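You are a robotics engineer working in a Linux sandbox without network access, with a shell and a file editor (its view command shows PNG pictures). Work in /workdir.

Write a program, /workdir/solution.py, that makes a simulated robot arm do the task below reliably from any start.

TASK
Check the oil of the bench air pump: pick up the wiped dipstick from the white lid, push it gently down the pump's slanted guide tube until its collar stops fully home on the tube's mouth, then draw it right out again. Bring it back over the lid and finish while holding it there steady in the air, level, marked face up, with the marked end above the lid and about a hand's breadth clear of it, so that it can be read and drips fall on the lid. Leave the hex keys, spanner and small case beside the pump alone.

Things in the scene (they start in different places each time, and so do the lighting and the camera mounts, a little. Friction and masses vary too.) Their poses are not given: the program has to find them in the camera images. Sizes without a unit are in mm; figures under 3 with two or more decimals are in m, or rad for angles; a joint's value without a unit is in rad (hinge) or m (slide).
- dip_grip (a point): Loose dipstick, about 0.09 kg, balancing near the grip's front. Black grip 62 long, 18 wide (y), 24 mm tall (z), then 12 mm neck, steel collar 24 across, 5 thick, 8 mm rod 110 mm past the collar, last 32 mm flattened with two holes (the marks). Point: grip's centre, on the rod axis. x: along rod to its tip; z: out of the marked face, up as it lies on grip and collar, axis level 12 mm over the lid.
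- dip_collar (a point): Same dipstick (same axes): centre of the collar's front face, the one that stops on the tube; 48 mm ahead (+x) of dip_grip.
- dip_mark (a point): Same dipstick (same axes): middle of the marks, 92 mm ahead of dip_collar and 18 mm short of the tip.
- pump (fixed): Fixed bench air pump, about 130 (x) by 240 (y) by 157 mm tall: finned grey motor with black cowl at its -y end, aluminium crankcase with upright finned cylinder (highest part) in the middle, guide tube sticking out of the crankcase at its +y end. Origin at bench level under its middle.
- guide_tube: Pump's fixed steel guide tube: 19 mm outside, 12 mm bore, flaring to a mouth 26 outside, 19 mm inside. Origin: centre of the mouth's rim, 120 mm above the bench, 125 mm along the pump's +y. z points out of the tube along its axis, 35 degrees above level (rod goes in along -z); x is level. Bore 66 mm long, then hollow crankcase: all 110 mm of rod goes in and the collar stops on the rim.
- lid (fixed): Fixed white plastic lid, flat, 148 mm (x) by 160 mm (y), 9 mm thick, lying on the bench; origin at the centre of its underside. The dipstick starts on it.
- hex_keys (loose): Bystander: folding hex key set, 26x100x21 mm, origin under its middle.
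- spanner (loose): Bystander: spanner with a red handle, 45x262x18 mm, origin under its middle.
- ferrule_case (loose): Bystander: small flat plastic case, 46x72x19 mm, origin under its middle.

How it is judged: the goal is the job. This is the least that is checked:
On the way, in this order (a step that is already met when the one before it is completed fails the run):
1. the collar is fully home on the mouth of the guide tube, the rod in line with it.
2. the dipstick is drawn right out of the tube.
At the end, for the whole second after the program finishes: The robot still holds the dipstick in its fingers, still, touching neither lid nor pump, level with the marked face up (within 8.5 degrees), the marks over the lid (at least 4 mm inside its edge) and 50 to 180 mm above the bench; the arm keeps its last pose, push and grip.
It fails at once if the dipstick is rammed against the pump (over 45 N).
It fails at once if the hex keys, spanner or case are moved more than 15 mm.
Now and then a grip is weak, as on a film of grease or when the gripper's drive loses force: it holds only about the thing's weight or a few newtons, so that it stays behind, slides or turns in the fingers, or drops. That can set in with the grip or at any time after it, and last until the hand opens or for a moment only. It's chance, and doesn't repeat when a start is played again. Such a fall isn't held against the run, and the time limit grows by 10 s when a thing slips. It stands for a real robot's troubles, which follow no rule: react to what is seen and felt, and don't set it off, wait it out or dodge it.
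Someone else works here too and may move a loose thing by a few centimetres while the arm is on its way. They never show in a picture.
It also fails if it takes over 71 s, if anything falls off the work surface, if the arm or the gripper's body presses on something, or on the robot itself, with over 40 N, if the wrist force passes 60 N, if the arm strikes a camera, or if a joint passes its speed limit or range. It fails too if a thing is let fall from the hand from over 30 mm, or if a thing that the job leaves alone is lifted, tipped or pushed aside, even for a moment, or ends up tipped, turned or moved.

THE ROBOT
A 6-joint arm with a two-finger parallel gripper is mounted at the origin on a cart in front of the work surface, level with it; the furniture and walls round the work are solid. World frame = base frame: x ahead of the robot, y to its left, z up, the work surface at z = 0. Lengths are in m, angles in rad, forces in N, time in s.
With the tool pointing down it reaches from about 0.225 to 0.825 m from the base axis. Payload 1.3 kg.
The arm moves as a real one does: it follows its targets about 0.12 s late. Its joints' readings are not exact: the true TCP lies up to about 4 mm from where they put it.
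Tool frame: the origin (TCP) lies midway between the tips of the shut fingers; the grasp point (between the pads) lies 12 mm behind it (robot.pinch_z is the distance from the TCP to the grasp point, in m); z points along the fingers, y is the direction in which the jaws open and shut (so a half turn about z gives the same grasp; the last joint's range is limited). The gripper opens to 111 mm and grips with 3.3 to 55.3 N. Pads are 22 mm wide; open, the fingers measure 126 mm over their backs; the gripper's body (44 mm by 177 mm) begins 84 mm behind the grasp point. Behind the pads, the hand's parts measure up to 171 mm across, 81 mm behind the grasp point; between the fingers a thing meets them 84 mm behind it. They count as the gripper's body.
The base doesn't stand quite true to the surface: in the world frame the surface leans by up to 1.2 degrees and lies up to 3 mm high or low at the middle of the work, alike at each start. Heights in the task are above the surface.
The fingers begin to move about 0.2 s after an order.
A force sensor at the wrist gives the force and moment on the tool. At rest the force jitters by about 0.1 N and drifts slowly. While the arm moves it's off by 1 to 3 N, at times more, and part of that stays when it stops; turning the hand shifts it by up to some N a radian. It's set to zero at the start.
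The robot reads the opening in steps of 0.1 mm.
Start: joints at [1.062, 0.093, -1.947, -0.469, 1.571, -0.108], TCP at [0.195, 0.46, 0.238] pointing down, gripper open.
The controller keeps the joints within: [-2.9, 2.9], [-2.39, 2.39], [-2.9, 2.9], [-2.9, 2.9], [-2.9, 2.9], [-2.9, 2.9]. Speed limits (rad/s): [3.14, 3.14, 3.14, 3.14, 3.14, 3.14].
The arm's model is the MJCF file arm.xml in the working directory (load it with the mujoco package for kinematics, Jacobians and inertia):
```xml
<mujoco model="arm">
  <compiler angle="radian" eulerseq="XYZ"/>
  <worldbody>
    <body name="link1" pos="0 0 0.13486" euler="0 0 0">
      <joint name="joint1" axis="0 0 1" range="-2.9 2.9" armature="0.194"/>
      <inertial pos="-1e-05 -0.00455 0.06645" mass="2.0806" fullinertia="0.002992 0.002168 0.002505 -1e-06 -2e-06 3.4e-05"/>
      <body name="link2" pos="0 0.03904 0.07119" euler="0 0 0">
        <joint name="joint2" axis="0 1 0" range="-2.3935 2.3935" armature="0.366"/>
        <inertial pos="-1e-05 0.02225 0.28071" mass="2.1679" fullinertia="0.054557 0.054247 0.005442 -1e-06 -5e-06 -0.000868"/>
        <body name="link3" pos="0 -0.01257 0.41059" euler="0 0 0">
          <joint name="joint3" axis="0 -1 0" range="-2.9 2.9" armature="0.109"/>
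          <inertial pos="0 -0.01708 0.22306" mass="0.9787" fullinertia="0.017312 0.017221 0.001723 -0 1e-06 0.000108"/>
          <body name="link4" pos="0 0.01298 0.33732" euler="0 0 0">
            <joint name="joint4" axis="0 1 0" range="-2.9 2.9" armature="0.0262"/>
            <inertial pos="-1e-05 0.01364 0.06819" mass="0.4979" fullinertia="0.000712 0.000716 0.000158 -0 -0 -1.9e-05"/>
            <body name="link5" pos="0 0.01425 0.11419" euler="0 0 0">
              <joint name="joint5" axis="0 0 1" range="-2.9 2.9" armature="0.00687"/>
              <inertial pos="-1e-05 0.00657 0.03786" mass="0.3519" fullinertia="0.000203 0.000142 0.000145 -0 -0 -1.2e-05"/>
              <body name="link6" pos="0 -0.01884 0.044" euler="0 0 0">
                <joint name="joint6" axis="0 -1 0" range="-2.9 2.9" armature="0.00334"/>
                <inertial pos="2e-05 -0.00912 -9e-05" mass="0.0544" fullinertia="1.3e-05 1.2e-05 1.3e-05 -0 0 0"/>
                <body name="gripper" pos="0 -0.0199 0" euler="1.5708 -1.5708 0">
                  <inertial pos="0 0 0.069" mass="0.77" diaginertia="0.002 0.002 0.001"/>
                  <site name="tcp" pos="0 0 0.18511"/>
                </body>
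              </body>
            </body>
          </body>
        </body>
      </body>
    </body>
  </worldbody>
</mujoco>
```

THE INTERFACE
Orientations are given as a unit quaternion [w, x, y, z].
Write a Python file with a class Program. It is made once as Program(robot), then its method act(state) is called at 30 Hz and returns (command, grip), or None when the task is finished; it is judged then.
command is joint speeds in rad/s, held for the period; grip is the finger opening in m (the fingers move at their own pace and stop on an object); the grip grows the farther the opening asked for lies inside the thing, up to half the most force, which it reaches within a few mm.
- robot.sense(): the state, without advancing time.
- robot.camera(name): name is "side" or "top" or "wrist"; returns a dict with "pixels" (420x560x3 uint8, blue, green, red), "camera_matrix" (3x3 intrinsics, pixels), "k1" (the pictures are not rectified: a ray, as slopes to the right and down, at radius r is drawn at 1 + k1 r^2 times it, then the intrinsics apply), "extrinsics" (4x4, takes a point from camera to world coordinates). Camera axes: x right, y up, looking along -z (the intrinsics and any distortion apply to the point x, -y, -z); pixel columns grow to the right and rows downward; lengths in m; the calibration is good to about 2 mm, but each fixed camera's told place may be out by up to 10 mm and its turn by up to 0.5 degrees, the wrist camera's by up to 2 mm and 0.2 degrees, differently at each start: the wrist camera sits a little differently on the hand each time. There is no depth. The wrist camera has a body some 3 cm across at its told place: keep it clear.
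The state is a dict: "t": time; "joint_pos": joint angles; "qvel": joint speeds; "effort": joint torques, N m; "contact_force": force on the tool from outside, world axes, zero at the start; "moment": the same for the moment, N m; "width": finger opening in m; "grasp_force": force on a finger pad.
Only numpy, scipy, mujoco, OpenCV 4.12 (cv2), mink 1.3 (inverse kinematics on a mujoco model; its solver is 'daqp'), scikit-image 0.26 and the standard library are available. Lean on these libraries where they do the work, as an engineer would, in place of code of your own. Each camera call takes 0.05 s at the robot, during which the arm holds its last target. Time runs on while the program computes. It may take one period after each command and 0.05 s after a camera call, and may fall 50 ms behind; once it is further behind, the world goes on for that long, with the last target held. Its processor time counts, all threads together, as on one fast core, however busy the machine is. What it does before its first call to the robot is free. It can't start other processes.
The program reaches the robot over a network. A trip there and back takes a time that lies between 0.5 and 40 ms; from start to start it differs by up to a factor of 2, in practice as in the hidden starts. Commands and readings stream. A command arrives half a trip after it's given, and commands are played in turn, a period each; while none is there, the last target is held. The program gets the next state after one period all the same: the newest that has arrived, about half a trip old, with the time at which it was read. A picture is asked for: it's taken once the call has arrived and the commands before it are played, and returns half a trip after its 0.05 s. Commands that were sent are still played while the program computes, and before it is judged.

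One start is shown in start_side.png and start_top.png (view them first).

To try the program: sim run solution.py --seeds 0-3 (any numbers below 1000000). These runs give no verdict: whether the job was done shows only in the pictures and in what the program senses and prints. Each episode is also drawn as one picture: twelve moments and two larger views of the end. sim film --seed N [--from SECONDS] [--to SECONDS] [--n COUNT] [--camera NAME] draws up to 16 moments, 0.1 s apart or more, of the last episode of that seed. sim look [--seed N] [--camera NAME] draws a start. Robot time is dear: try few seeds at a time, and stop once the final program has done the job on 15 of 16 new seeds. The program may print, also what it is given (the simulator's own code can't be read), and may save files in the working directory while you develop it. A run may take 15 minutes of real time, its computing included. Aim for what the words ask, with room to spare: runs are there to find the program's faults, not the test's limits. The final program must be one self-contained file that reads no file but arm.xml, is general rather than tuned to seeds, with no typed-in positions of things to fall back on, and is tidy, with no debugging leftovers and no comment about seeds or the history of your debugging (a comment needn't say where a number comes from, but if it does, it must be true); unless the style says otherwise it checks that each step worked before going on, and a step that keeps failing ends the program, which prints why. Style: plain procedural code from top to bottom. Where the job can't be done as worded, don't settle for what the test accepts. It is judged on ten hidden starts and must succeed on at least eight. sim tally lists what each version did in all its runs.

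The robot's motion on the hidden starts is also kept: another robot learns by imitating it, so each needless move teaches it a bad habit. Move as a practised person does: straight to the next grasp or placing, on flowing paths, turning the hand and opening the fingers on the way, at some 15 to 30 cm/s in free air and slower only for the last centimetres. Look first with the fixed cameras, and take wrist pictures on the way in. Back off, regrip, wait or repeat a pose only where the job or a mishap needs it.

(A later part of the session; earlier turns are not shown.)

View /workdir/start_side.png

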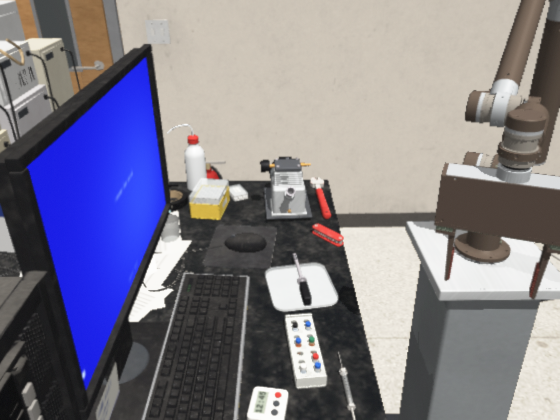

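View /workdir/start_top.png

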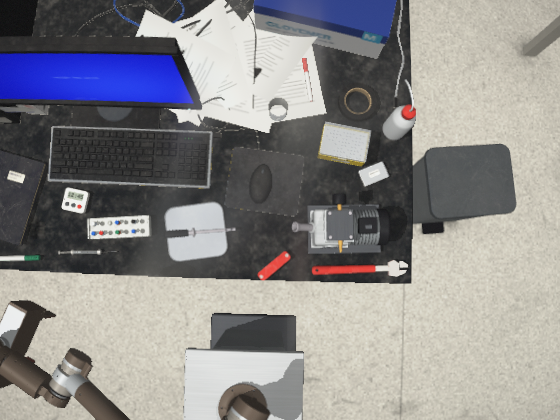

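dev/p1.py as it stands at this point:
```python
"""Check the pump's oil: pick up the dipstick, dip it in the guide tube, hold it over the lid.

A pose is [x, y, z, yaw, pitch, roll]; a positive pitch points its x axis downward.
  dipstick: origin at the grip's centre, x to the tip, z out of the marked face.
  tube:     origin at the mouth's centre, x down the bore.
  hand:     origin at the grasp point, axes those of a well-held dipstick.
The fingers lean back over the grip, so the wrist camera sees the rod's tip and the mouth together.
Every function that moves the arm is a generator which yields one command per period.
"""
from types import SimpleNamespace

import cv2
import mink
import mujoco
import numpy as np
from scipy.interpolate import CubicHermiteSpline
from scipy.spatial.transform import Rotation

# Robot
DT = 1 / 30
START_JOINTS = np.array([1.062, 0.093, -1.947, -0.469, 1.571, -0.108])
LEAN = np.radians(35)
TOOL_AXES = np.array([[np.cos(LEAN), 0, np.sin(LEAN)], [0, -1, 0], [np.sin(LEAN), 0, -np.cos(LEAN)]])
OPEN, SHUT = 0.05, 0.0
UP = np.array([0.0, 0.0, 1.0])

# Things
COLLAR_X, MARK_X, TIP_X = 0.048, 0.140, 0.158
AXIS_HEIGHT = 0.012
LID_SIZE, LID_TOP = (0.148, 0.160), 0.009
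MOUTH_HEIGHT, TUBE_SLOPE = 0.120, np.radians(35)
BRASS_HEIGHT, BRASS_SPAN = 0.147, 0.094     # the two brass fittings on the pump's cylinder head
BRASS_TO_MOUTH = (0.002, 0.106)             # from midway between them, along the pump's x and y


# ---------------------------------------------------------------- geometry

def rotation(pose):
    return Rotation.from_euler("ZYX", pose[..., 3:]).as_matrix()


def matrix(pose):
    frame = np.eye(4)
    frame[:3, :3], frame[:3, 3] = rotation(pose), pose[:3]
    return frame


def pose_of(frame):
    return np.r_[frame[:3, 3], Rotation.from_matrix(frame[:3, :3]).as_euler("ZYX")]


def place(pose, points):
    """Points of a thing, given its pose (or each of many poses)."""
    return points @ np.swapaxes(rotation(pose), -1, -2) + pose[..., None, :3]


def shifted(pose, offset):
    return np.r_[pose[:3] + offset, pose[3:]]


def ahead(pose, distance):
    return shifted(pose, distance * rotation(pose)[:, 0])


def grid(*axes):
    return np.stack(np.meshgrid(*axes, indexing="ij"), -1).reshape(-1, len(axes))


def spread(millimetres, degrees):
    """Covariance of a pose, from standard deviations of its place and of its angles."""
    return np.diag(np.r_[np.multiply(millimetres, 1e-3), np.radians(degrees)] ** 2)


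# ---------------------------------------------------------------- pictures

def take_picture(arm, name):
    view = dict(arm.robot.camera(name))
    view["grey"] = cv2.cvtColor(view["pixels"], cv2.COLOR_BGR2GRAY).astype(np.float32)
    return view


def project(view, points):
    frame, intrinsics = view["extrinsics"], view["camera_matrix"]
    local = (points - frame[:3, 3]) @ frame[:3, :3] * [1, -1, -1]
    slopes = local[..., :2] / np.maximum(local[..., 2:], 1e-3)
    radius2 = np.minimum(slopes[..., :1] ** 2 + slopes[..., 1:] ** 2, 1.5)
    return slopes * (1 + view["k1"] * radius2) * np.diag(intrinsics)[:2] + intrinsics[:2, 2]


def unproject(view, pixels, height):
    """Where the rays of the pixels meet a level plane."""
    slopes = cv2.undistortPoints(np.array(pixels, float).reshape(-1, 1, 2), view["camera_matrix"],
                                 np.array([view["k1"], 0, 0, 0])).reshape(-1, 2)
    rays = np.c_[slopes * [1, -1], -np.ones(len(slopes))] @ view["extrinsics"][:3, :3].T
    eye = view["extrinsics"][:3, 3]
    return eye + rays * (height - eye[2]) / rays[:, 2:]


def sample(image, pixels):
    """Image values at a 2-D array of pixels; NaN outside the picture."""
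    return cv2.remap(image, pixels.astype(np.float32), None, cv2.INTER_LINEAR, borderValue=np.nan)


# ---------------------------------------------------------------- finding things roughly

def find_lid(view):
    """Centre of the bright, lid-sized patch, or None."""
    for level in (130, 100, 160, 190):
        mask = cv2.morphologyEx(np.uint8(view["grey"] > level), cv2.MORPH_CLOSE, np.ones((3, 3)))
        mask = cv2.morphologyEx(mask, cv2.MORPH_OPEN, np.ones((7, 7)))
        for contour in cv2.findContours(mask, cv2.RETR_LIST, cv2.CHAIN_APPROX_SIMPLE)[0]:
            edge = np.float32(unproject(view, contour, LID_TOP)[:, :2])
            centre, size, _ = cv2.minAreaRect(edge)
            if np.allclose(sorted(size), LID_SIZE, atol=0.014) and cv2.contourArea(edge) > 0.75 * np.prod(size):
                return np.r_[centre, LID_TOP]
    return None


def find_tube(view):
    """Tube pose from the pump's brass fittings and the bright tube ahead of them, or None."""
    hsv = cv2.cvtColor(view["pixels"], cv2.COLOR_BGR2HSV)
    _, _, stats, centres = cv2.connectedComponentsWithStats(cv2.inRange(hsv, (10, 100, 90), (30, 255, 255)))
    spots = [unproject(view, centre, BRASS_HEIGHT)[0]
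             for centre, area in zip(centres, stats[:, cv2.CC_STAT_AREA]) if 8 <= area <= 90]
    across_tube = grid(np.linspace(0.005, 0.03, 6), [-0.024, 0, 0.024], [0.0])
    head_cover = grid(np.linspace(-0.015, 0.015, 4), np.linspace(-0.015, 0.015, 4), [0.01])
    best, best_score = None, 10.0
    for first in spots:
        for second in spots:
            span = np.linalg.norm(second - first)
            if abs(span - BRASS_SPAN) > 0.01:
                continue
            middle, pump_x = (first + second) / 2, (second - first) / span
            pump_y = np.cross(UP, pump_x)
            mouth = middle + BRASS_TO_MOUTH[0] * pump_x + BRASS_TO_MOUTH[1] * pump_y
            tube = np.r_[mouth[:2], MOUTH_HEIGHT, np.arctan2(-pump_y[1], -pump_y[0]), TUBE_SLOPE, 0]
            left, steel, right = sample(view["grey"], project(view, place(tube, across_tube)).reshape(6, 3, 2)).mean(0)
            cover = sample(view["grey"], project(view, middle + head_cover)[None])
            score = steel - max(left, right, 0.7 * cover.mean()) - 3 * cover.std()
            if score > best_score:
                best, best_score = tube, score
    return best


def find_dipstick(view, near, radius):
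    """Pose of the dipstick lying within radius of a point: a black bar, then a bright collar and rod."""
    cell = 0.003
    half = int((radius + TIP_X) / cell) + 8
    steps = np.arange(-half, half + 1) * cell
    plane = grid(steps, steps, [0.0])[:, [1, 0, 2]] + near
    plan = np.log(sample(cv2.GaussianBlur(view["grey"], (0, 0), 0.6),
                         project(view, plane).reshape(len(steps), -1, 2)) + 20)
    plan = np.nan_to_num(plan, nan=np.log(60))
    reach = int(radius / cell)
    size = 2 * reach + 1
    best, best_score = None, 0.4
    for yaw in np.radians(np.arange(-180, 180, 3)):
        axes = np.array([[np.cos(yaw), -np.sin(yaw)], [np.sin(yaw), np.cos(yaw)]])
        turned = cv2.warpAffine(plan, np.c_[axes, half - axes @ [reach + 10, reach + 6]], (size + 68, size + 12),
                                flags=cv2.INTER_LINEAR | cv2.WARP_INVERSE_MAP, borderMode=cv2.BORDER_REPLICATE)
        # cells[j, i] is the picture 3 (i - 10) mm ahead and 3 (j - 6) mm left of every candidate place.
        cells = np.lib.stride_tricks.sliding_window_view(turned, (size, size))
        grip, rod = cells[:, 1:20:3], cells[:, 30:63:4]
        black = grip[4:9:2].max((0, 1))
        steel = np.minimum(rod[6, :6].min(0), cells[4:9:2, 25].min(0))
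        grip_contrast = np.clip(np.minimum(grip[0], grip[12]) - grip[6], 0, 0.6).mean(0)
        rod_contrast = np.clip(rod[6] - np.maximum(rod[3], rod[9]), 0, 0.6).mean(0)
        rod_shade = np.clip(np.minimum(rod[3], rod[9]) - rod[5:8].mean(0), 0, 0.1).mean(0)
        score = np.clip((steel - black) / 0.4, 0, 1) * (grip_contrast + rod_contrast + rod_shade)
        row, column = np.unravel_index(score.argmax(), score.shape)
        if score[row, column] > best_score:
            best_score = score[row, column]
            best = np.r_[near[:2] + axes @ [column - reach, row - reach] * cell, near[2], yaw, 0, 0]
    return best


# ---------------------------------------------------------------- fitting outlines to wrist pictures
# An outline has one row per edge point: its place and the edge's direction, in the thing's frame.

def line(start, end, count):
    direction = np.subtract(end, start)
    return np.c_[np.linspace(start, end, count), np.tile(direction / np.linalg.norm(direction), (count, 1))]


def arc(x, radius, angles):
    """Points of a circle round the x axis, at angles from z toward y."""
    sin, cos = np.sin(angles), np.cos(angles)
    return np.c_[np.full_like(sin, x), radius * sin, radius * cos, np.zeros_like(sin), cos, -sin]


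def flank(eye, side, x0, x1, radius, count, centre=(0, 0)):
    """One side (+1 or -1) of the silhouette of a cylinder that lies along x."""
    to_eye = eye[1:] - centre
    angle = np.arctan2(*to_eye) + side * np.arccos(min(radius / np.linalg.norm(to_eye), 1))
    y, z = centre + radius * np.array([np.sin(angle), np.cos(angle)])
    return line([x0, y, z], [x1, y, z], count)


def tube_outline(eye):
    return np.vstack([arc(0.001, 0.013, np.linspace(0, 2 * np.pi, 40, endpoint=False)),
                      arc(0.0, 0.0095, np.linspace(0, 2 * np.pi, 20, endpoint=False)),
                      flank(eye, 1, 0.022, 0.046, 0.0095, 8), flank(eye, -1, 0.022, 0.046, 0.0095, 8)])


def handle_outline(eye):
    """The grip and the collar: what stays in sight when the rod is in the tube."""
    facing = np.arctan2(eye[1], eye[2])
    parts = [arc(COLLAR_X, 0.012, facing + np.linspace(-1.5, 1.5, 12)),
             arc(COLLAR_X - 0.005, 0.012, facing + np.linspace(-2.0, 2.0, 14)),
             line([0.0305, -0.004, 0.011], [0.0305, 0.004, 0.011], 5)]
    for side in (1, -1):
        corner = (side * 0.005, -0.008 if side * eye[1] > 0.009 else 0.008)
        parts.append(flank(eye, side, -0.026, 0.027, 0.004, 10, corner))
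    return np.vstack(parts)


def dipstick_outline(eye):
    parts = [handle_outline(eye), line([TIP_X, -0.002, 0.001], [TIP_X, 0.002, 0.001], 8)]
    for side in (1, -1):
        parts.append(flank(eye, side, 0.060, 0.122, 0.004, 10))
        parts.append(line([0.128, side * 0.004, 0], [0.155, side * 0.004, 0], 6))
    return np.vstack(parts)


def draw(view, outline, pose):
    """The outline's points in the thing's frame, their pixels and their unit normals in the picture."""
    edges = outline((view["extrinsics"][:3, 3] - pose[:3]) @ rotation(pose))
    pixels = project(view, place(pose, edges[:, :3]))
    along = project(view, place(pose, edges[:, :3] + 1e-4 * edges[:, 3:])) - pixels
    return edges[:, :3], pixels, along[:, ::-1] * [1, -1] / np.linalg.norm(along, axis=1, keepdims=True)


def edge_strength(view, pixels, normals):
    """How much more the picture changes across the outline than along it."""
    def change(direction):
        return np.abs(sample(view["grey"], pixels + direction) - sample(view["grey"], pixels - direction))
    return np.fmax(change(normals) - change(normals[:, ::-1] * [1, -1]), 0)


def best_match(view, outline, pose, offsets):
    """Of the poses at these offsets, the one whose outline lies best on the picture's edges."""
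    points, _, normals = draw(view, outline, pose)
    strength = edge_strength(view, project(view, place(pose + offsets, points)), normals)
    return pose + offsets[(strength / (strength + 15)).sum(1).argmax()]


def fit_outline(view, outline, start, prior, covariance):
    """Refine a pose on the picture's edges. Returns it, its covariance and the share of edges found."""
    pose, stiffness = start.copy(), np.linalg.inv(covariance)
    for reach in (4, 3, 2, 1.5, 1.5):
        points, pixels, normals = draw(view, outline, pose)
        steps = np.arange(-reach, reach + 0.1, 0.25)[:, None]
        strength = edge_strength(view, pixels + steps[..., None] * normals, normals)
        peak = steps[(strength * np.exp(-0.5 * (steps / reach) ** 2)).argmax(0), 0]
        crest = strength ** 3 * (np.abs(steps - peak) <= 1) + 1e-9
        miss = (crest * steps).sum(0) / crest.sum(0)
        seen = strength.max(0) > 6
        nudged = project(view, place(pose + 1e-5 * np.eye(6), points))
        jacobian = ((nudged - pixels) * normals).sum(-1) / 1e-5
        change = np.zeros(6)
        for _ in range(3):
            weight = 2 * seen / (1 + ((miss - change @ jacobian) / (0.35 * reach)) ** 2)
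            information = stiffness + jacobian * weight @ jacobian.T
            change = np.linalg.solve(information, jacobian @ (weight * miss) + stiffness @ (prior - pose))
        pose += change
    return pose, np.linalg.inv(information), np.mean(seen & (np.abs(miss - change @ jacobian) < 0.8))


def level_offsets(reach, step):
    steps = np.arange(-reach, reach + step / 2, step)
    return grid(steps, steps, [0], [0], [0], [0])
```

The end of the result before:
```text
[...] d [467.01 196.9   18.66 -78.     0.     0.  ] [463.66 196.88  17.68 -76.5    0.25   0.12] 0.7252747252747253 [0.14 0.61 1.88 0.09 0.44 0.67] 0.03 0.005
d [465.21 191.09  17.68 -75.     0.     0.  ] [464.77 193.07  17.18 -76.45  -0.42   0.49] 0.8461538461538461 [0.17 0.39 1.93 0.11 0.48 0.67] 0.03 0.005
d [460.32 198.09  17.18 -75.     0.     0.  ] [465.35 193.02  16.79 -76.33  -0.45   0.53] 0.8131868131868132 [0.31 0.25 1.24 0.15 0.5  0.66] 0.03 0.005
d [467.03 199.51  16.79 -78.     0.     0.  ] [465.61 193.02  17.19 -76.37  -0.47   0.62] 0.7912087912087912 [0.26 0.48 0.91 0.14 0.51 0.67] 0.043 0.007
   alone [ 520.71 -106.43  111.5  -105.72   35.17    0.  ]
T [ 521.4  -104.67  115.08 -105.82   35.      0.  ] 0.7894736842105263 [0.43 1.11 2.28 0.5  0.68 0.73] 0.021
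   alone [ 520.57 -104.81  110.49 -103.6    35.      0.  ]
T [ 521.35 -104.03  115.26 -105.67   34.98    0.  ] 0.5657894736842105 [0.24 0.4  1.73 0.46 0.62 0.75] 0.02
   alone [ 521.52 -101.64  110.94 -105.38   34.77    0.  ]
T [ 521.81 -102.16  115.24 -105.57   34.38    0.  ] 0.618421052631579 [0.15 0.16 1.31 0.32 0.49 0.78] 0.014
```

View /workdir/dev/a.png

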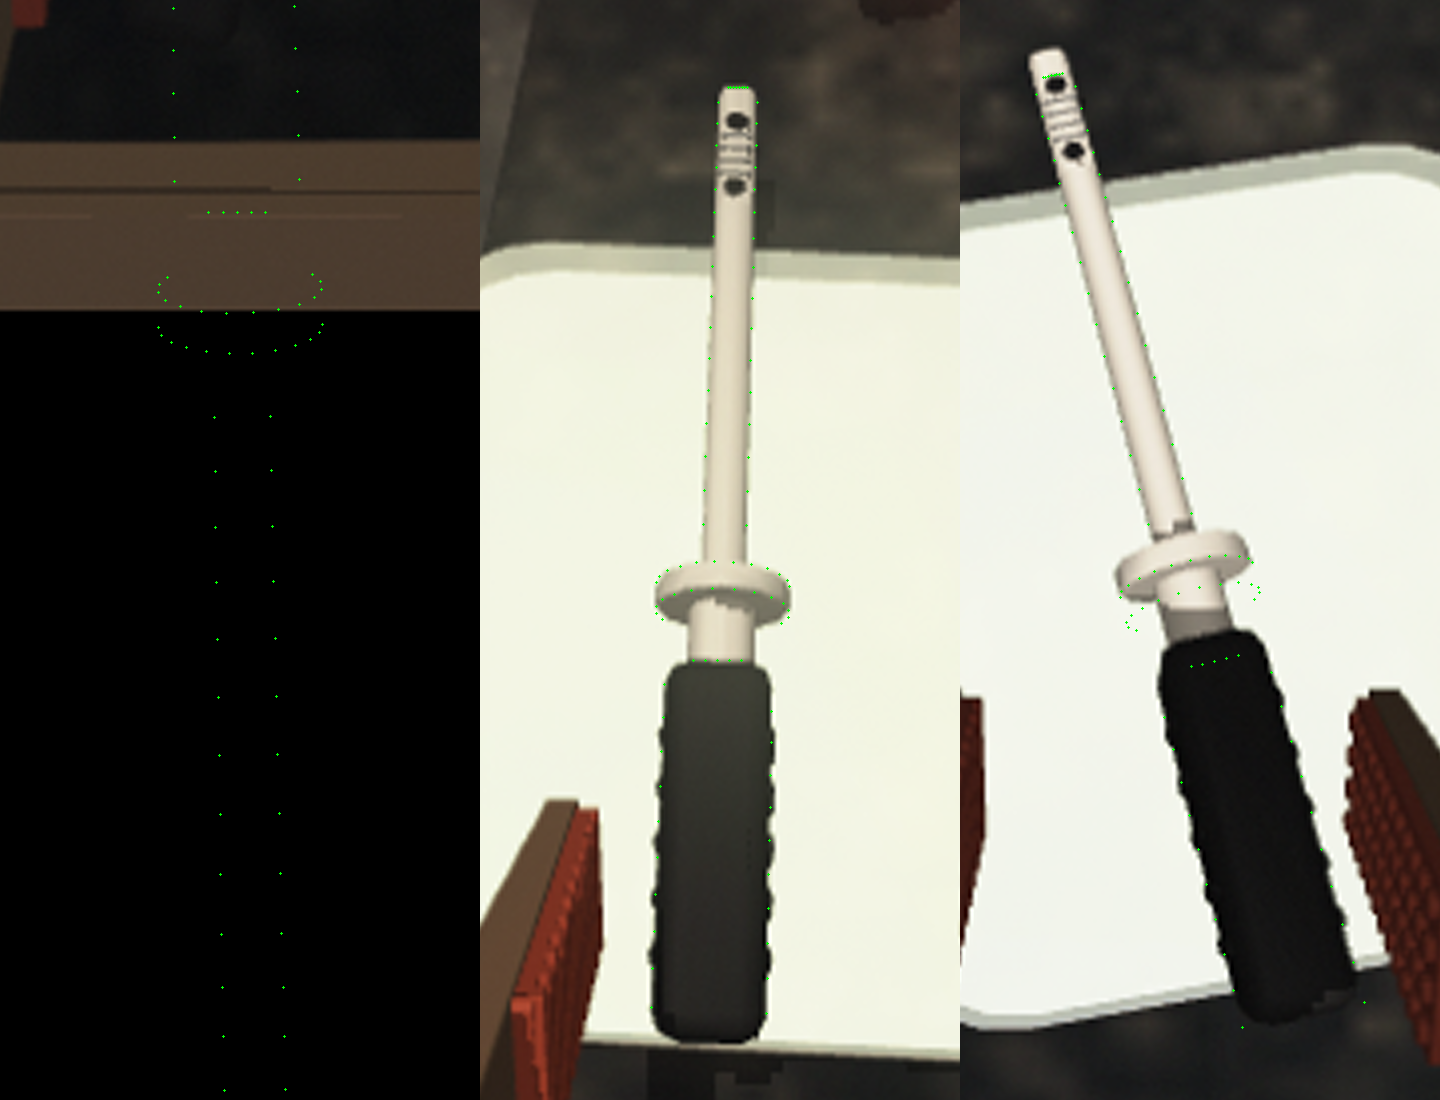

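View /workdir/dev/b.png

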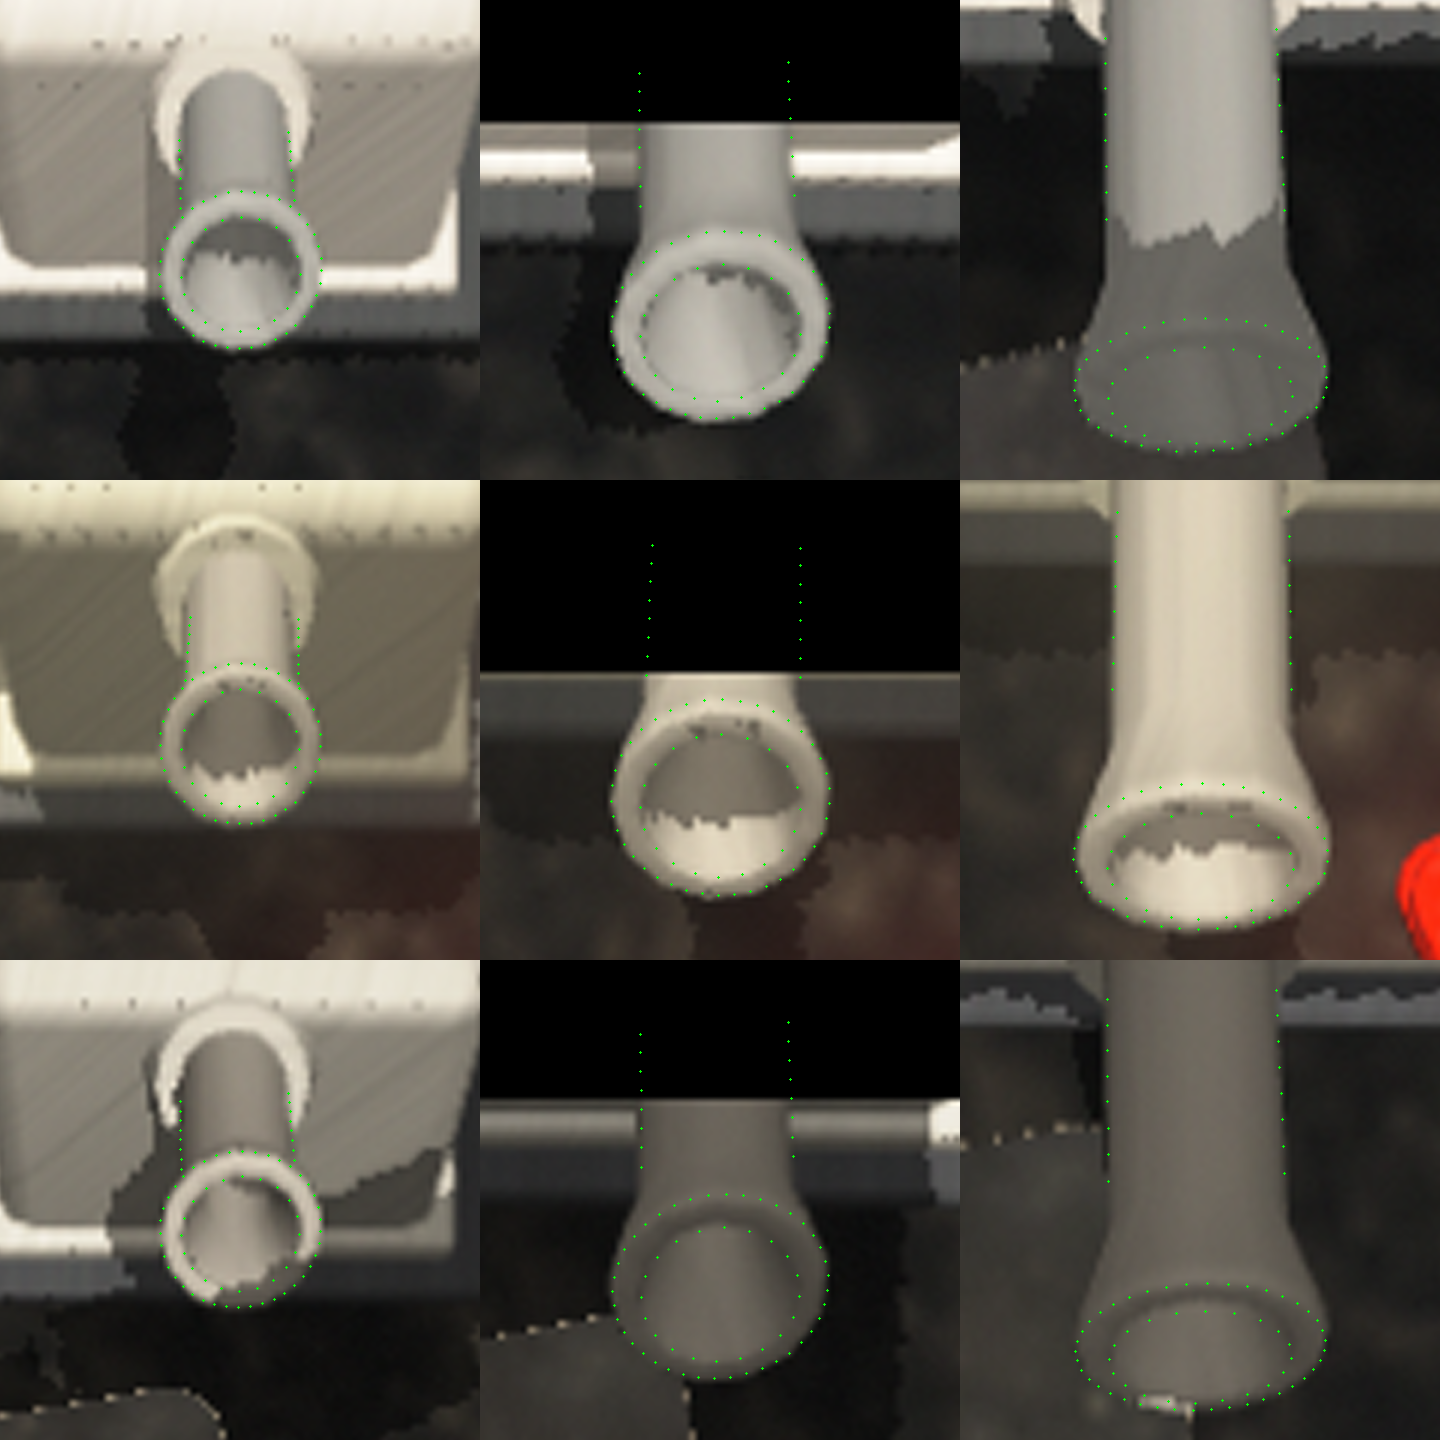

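```bash
cd /workdir/dev; python - <<'E'
s=open('p1.py').read()
a=s.index('def handle_outline');b=s.index('def draw(')
s=s[:a]+'''def collar_outline(eye):
    facing = np.arctan2(eye[1], eye[2])
    return np.vstack([arc(COLLAR_X, 0.012, facing + np.linspace(-1.5, 1.5, 12)),
                      arc(COLLAR_X - 0.005, 0.012, facing + np.linspace(-2.0, 2.0, 14)),
                      line([0.0305, -0.004, 0.011], [0.0305, 0.004, 0.011], 6)])


def rod_outline(eye):
    parts = [line([TIP_X, -0.002, 0.001], [TIP_X, 0.002, 0.001], 8)]
    turn = np.linspace(0, 2 * np.pi, 6, endpoint=False)
    cos, sin, zero = np.cos(turn), np.sin(turn), np.zeros(6)
    for side in (1, -1):
        parts.append(flank(eye, side, 0.065, 0.122, 0.004, 10))
        parts.append(line([0.128, side * 0.004, 0], [0.155, side * 0.004, 0], 6))
        parts.append(np.c_[MARK_X + side * 0.008 + 0.0023 * cos, 0.0023 * sin, zero + 0.0015, -sin, cos, zero])
    return np.vstack(parts)


def handle_outline(eye):
    """Grip and collar: what stays in sight when the rod is in the tube."""
    parts = [collar_outline(eye)]
    for side in (1, -1):
        corner = (side * 0.005, -0.008 if side * eye[1] > 0.009 else 0.008)
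        parts.append(flank(eye, side, -0.026, 0.027, 0.004, 10, corner))
    return np.vstack(parts)


def held_outline(eye):
    """Collar and rod: what stays in sight when the fingers cover the grip."""
    return np.vstack([collar_outline(eye), rod_outline(eye)])


def whole_outline(eye):
    return np.vstack([handle_outline(eye), rod_outline(eye)])


'''+s[b:]
s=s.replace('''def find_dipstick(view, near, radius):''','''def find_dipstick(view, near, radius, yaws=np.radians(np.arange(-180, 180, 3))):''').replace("for yaw in np.radians(np.arange(-180, 180, 3)):","for yaw in yaws:")
s=s.replace("    plan = np.nan_to_num(plan, nan=np.log(60))\n","").replace("score = np.clip((steel - black) / 0.4, 0, 1) * (grip_contrast + rod_contrast + rod_shade)","score = np.fmax(np.clip((steel - black) / 0.4, 0, 1) * (grip_contrast + rod_contrast + rod_shade), 0)")
s=s.replace('''astype(np.float32)
    return view''','''astype(np.float32)
    if name == "wrist":
        view["grey"][PALM_ROW:] = np.nan
    return view''').replace('UP = np','PALM_ROW = 375                              # the gripper\'s body fills the wrist picture below this row\nUP = np')
s=s.replace('''AXIS_HEIGHT = 0.012
''','''AXIS_HEIGHT = 0.012
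GOOD_HOLD = np.array([-0.020, 0, -0.007, 0, 0, 0])      # the dipstick in the hand, held near its balance point
''')
open('p1.py','w').write(s)
E
cat > p2.py <<'E'


# ---------------------------------------------------------------- moving the arm

class Mishap(Exception):
    """A step did not work."""


def make_arm(robot):
    joints = mink.Configuration(mujoco.MjModel.from_xml_path("arm.xml"), START_JOINTS)
    tcp = np.eye(4)
    tcp[:3, :3], tcp[:3, 3] = TOOL_AXES, robot.pinch_z * TOOL_AXES[:, 2]
    pose = pose_of(joints.get_transform_frame_to_world("tcp", "site").as_matrix() @ np.linalg.inv(tcp))
    return SimpleNamespace(robot=robot, state=None, joints=joints, task=mink.FrameTask("tcp", "site", 1.0, 0.3),
                           limits=[mink.ConfigurationLimit(joints.model, min_distance_from_limits=0.05)],
                           tcp=tcp, pose=pose, velocity=np.zeros(6), grip=OPEN, camera=None, hold=None)


def measured_frame(arm, state):
    joints = mink.Configuration(arm.joints.model, state["joint_pos"])
    return joints.get_transform_frame_to_world("tcp", "site").as_matrix() @ np.linalg.inv(arm.tcp)


def command(arm, pose):
    """The command that takes the hand's target to a pose in one period."""
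    if arm.hold is not None and arm.state["width"] < 0.006:
        raise Mishap("the dipstick slipped out of the fingers")
    before = arm.joints.q
    arm.task.set_target(mink.SE3.from_matrix(matrix(pose) @ arm.tcp))
    for _ in range(2):
        arm.joints.integrate_inplace(mink.solve_ik(arm.joints, [arm.task], DT, "daqp", 1e-5, limits=arm.limits), DT)
    speeds = (arm.joints.q - before) / DT
    speeds /= max(1.0, np.abs(speeds).max() / 2.4)
    arm.joints.update(before + speeds * DT)
    arm.pose, arm.velocity = pose, (pose - arm.pose) / DT
    return speeds, arm.grip


def stay(arm, seconds):
    for _ in range(round(seconds / DT)):
        yield command(arm, arm.pose)


def glide(arm, goal, speed, passing=(0, 0, 0), force_limit=np.inf):
    """Flow to a pose at a mean speed, arriving with the velocity `passing`. False if a touch stopped it."""
    gap = goal - arm.pose
    count = round(max(np.linalg.norm(gap[:3]) / speed, np.linalg.norm(gap[3:]) / 1.3, 0.3) / DT)
    path = CubicHermiteSpline([0, count * DT], [arm.pose, goal], [arm.velocity, np.r_[passing, 0, 0, 0]])
    rest = arm.state["contact_force"]
    for pose in path(DT * np.arange(1, count + 1)):
        yield command(arm, pose)
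        if np.linalg.norm(arm.state["contact_force"] - rest) > force_limit:
            arm.velocity = np.zeros(6)
            return False
    return True


def hand_pose(stick, hold):
    """The hand pose that puts a dipstick, held so, at a pose."""
    return pose_of(matrix(stick) @ np.linalg.inv(matrix(hold)))


# ---------------------------------------------------------------- the steps

def sight_dipstick(arm, job):
    view = take_picture(arm, "wrist")
    rough = find_dipstick(view, job.stick[:3], 0.06, job.stick[3] + np.radians(np.arange(-45, 46, 3)))
    if rough is None:
        raise Mishap("the dipstick is not where it was seen")
    offsets = grid(np.arange(-10, 11) * 1e-3, np.arange(-3, 4) * 1e-3, [0], np.radians(np.arange(-2, 2.1, 2 / 3)), [0], [0])
    offsets[:, :3] = offsets[:, :3] @ rotation(rough).T
    start = best_match(view, whole_outline, rough, offsets)
    stick, covariance, share = fit_outline(view, whole_outline, start, job.stick, job.stick_spread + spread([30, 30, 0.5], [20, 0, 0]))
    if share < 0.5:
        raise Mishap("the dipstick is not where it was seen")
    job.stick, job.stick_spread = stick, covariance


def sight_hold(arm, view):
    view = dict(view, extrinsics=arm.camera)
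    offsets = grid(np.arange(-8, 8.1, 1) * 1e-3, [0], [0], [0], np.radians(np.arange(-8, 8.1, 0.5)), [0])
    start = best_match(view, held_outline, arm.hold, offsets)
    hold, _, share = fit_outline(view, held_outline, start, arm.hold, spread([5, 1, 0.5], [1, 5, 0.1]))
    if share < 0.5:
        raise Mishap("the dipstick has shifted in the fingers")
    arm.hold = hold


def sight_tube(job, view, reach):
    start = best_match(view, tube_outline, job.tube, level_offsets(reach, 0.0015))
    tube, covariance, share = fit_outline(view, tube_outline, start, job.tube, job.tube_spread + spread([1] * 3, [0.2] * 3))
    if share > 0.35:
        job.tube, job.tube_spread = tube, covariance
    return share > 0.35


def pick_up(arm, job):
    for distance, speed, passing in ((0.13, 0.24, 0.16), (0.045, 0.13, 0.08)):
        grasp = hand_pose(job.stick, GOOD_HOLD)
        inward = rotation(grasp) @ TOOL_AXES[:, 2]
        yield from glide(arm, shifted(grasp, -distance * inward), speed, passing * inward)
        sight_dipstick(arm, job)
    yield from glide(arm, hand_pose(job.stick, GOOD_HOLD), 0.06, force_limit=10)
    arm.grip = SHUT
    yield from stay(arm, 0.7)
    view = take_picture(arm, "wrist")
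    to_hand = np.linalg.inv(measured_frame(arm, arm.state))
    arm.camera = to_hand @ view["extrinsics"]
    view = dict(view, extrinsics=arm.camera)
    expected = pose_of(to_hand @ matrix(job.stick)) * [1, 0, 1, 0, 1, 0]
    offsets = grid(np.arange(-8, 8.1, 0.5) * 1e-3, np.arange(-3, 3.1, 0.5) * 1e-3, [0], [0], [0], [0])
    start = best_match(view, held_outline, expected, offsets)
    arm.hold, _, share = fit_outline(view, held_outline, start, expected, spread([5, 3, 3], [1, 1, 0.1]))
    yield from glide(arm, shifted(arm.pose, 0.045 * UP), 0.1, 0.16 * UP)
    sight_hold(arm, take_picture(arm, "wrist"))


def at_depth(arm, job, depth):
    return hand_pose(ahead(job.tube, depth - TIP_X), arm.hold)


def line_up(arm, job):
    tip = ahead(job.tube, -0.07)
    tip[4] = np.radians(14)
    yield from glide(arm, hand_pose(ahead(tip, -TIP_X), arm.hold), 0.17, 0.08 * rotation(job.tube)[:, 2])
    view = take_picture(arm, "wrist")
    sight_hold(arm, view)
    sight_tube(job, view, 0.027)
    yield from glide(arm, at_depth(arm, job, -0.02), 0.07)
    yield from stay(arm, 0.2)
    view = take_picture(arm, "wrist")
    sight_hold(arm, view)
    sight_tube(job, view, 0.009)


def slide(arm, job, speed, rest):
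    axis = rotation(job.tube)[:, 0]
    force = arm.state["contact_force"] - rest
    sideways = force - (force @ axis) * axis
    size = np.linalg.norm(sideways)
    give = sideways / max(size, 1e-6) * np.clip(0.003 * (size - 2.5), 0, 0.015)
    now = arm.velocity[:3] @ axis
    speed = np.clip(speed, now - 0.4 * DT, now + 0.4 * DT)
    return command(arm, shifted(arm.pose, (speed * axis + give) * DT))


def depth_in_tube(arm, job):
    tip = measured_frame(arm, arm.state) @ matrix(arm.hold) @ [TIP_X, 0, 0, 1]
    return (tip[:3] - job.tube[:3]) @ rotation(job.tube)[:, 0]


def check_oil(arm):
    view = take_picture(arm, "top")
    job = SimpleNamespace(lid=find_lid(view), tube=find_tube(view), tube_spread=spread([12, 12, 5], [1, 0.5, 0.1]))
    job.stick, job.stick_spread = find_dipstick(view, job.lid + AXIS_HEIGHT * UP, 0.1), spread([15, 15, 6], [4, 0.5, 0.1])
    yield from pick_up(arm, job)
    yield from line_up(arm, job)
    rest = arm.state["contact_force"]
    axis = rotation(job.tube)[:, 0]
    yield from glide(arm, at_depth(arm, job, -0.004), 0.035, 0.035 * axis)
    while True:
        depth = depth_in_tube(arm, job)
        yield slide(arm, job, np.interp(depth, [0.012, 0.025, 0.075, 0.098], [0.035, 0.08, 0.08, 0.015]), rest)
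        if (rest - arm.state["contact_force"]) @ axis > 5 or depth > 0.12:
            break
    yield from stay(arm, 0.4)
    print("depth", depth_in_tube(arm, job), (arm.state["contact_force"] - rest) @ rotation(job.tube))
    take_picture(arm, "wrist")
    while depth_in_tube(arm, job) > -0.005:
        yield slide(arm, job, -0.1, rest)
    sight_hold(arm, take_picture(arm, "wrist"))
    marks = np.r_[job.lid + 0.09 * UP, job.tube[3], 0, 0]
    yield from glide(arm, hand_pose(ahead(marks, -MARK_X), arm.hold), 0.18)
    yield from stay(arm, 0.3)
    sight_hold(arm, take_picture(arm, "wrist"))


class Program:
    def __init__(self, robot):
        cv2.setNumThreads(1)
        self.arm = make_arm(robot)
        self.script = check_oil(self.arm)

    def act(self, state):
        self.arm.state = state
        return next(self.script, None)
E
cat > hook.py <<'E'

import pickle,traceback
np.set_printoptions(precision=1,suppress=True,linewidth=170)
_L=dict(pics=[],fits=[],log=[]);_A=[]
_tp,_fo,_P=take_picture,fit_outline,Program
def take_picture(arm,name):
    v=_tp(arm,name);v['t']=arm.state['t'];v['name']=name;v['i']=len(_L['pics']);_L['pics'].append({k:x for k,x in v.items() if k!='grey'});return v
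def fit_outline(view,outline,start,prior,cov):
    r=_fo(view,outline,start,prior,cov);p=r[0]
    print('  %.2f %s'%(view['t'],outline.__name__[:-8]),np.r_[p[:3]*1e3,np.degrees(p[3:])],'%.2f'%r[2])
    _L['fits'].append((view['i'],view['extrinsics'],outline.__name__,p.copy(),r[2],prior.copy()));return r
class Program(_P):
    def act(s,st):
        try: r=super().act(st)
        except Exception: traceback.print_exc();print(traceback.format_exc());r=None
        if r is not None and '_fault' in globals(): r=_fault(s,st,r)
        _L['log'].append((st,s.arm.pose.copy(),s.arm.grip))
        if r is None:
            k=int(_L['pics'][0]['pixels'].sum())%100000;print('log',k);pickle.dump(_L,open(f'dev/r_{k}.pkl','wb'))
        return r
E
cat p1.py p2.py hook.py > t.py; cd ..; sim run dev/t.py --seeds 0-3
```

```text
seed 0: ran (16.4 s)
  peaks (forces smoothed over 0.04 s; joint_speed as a share of its limit): {'wrist_N': 8.25, 'joint_speed': 0.54}
  printed:
      2.42 whole [ 503.7  205.    22.5 -103.5    0.1    0. ] 0.87
      3.12 whole [ 502.9  203.5   21.2 -103.4    0.     0. ] 0.84
      4.67 held [-18.8   0.2  -7.8   0.1   0.1   0. ] 0.87
      5.17 held [-18.8   0.2  -7.8   0.1   0.1   0. ] 0.87
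      6.49 held [-18.7   0.1  -8.    0.1   0.1   0. ] 0.86
      6.49 tube [ 536.8 -134.4  115.6 -108.7   34.9    0. ] 0.80
      7.72 held [-18.6   0.2  -8.2   0.1  -0.5   0. ] 0.82
      7.72 tube [ 537.7 -132.1  118.7 -108.6   35.6   -0. ] 0.78
    depth 0.10710044743351292 [-7.  -2.   4.6]
      13.00 held [-18.5   0.2  -8.4   0.1  -1.5   0. ] 0.81
      15.03 held [-18.6   0.2  -8.4   0.1  -1.1   0. ] 0.88
    log 912
seed 1: ran (15.21 s)
  peaks (forces smoothed over 0.04 s; joint_speed as a share of its limit): {'wrist_N': 10.47, 'joint_speed': 0.52}
  printed:
      2.23 whole [480.1 140.5  22.2 -91.    0.1  -0. ] 0.92
      2.98 whole [480.2 138.7  21.2 -91.   -0.   -0. ] 0.85
      4.52 held [-18.6   1.9  -8.5   0.3  -0.2  -0. ] 0.86
      5.05 held [-18.6   2.   -8.5   0.3  -0.2   0. ] 0.85
      6.08 held [-18.5   2.2  -8.7   0.2  -0.3  -0. ] 0.82
      6.08 tube [454.  -92.4 113.1 -72.8  35.    0. ] 0.72
      7.51 held [-18.4   2.2  -8.8   0.2  -0.2  -0. ] 0.83
      7.51 tube [453.4 -89.1 115.4 -72.7  35.    0. ] 0.58
    depth 0.1061912946089797 [-8.1 -4.4  5.9]
      12.24 held [-18.4   2.   -9.    0.2  -0.6   0. ] 0.82
      13.84 held [-18.4   1.9  -8.9   0.3  -0.7  -0. ] 0.93
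    log 83325
seed 2: ran (15.72 s)
  peaks (forces smoothed over 0.04 s; joint_speed as a share of its limit): {'wrist_N': 11.34, 'joint_speed': 0.53}
  printed:
      2.02 whole [464.  194.7  22.  -76.6   0.    0. ] 0.89
      2.76 whole [464.2 193.4  20.7 -76.4  -0.1   0. ] 0.89
      4.29 held [-18.6   0.3  -8.9  -0.   -0.3   0. ] 0.88
      4.82 held [-18.5   0.4  -9.   -0.   -0.3   0. ] 0.90
      6.02 held [-18.5   0.3  -9.1  -0.   -0.3   0. ] 0.73
      6.02 tube [ 520.9 -106.   115.1 -105.6   34.8    0. ] 0.87
      7.28 held [-18.6   0.4  -9.2  -0.1  -0.3   0. ] 0.69
      7.28 tube [ 521.6 -103.6  115.5 -105.4   34.6    0. ] 0.58
    depth 0.10610600809484083 [-7.5 -3.7  7.5]
      12.44 held [-18.4   0.4  -9.4  -0.1  -0.7   0. ] 0.69
      14.34 held [-18.4   0.4  -9.4  -0.1  -0.4   0. ] 0.85
    log 36327
seed 3: ran (14.9 s)
  peaks (forces smoothed over 0.04 s; joint_speed as a share of its limit): {'wrist_N': 12.6, 'joint_speed': 0.52}
  printed:
      2.33 whole [485.6 139.4  22.6 -99.    0.1   0. ] 0.90
      2.98 whole [485.3 138.2  21.9 -99.1   0.1   0. ] 0.87
      4.51 held [-18.6   0.6  -8.2   0.1  -0.2   0. ] 0.85
      5.00 held [-18.6   0.6  -8.3   0.1  -0.2   0. ] 0.82
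      5.92 held [-18.5   0.1  -8.3   0.3  -0.2   0. ] 0.88
      5.92 tube [ 461.5 -129.4  115.9  -86.3   34.9    0. ] 0.78
      7.02 held [-18.5   0.6  -8.4   0.1  -0.2   0. ] 0.80
      7.02 tube [ 461.9 -127.5  118.3  -86.1   35.5   -0. ] 0.78
    depth 0.10770724468220784 [-9.  -7.   7.5]
      11.87 held [-18.4   0.6  -8.6   0.2  -0.7   0. ] 0.75
      13.53 held [-18.5   0.4  -8.6   0.3  -0.5   0. ] 0.83
    log 3101
seed 0 drawn, picture: /workdir/pics/film_13_0.png
seed 1 drawn, picture: /workdir/pics/film_13_1.png
seed 2 drawn, picture: /workdir/pics/film_13_2.png
seed 3 drawn, picture: /workdir/pics/film_13_3.png
4 run
```

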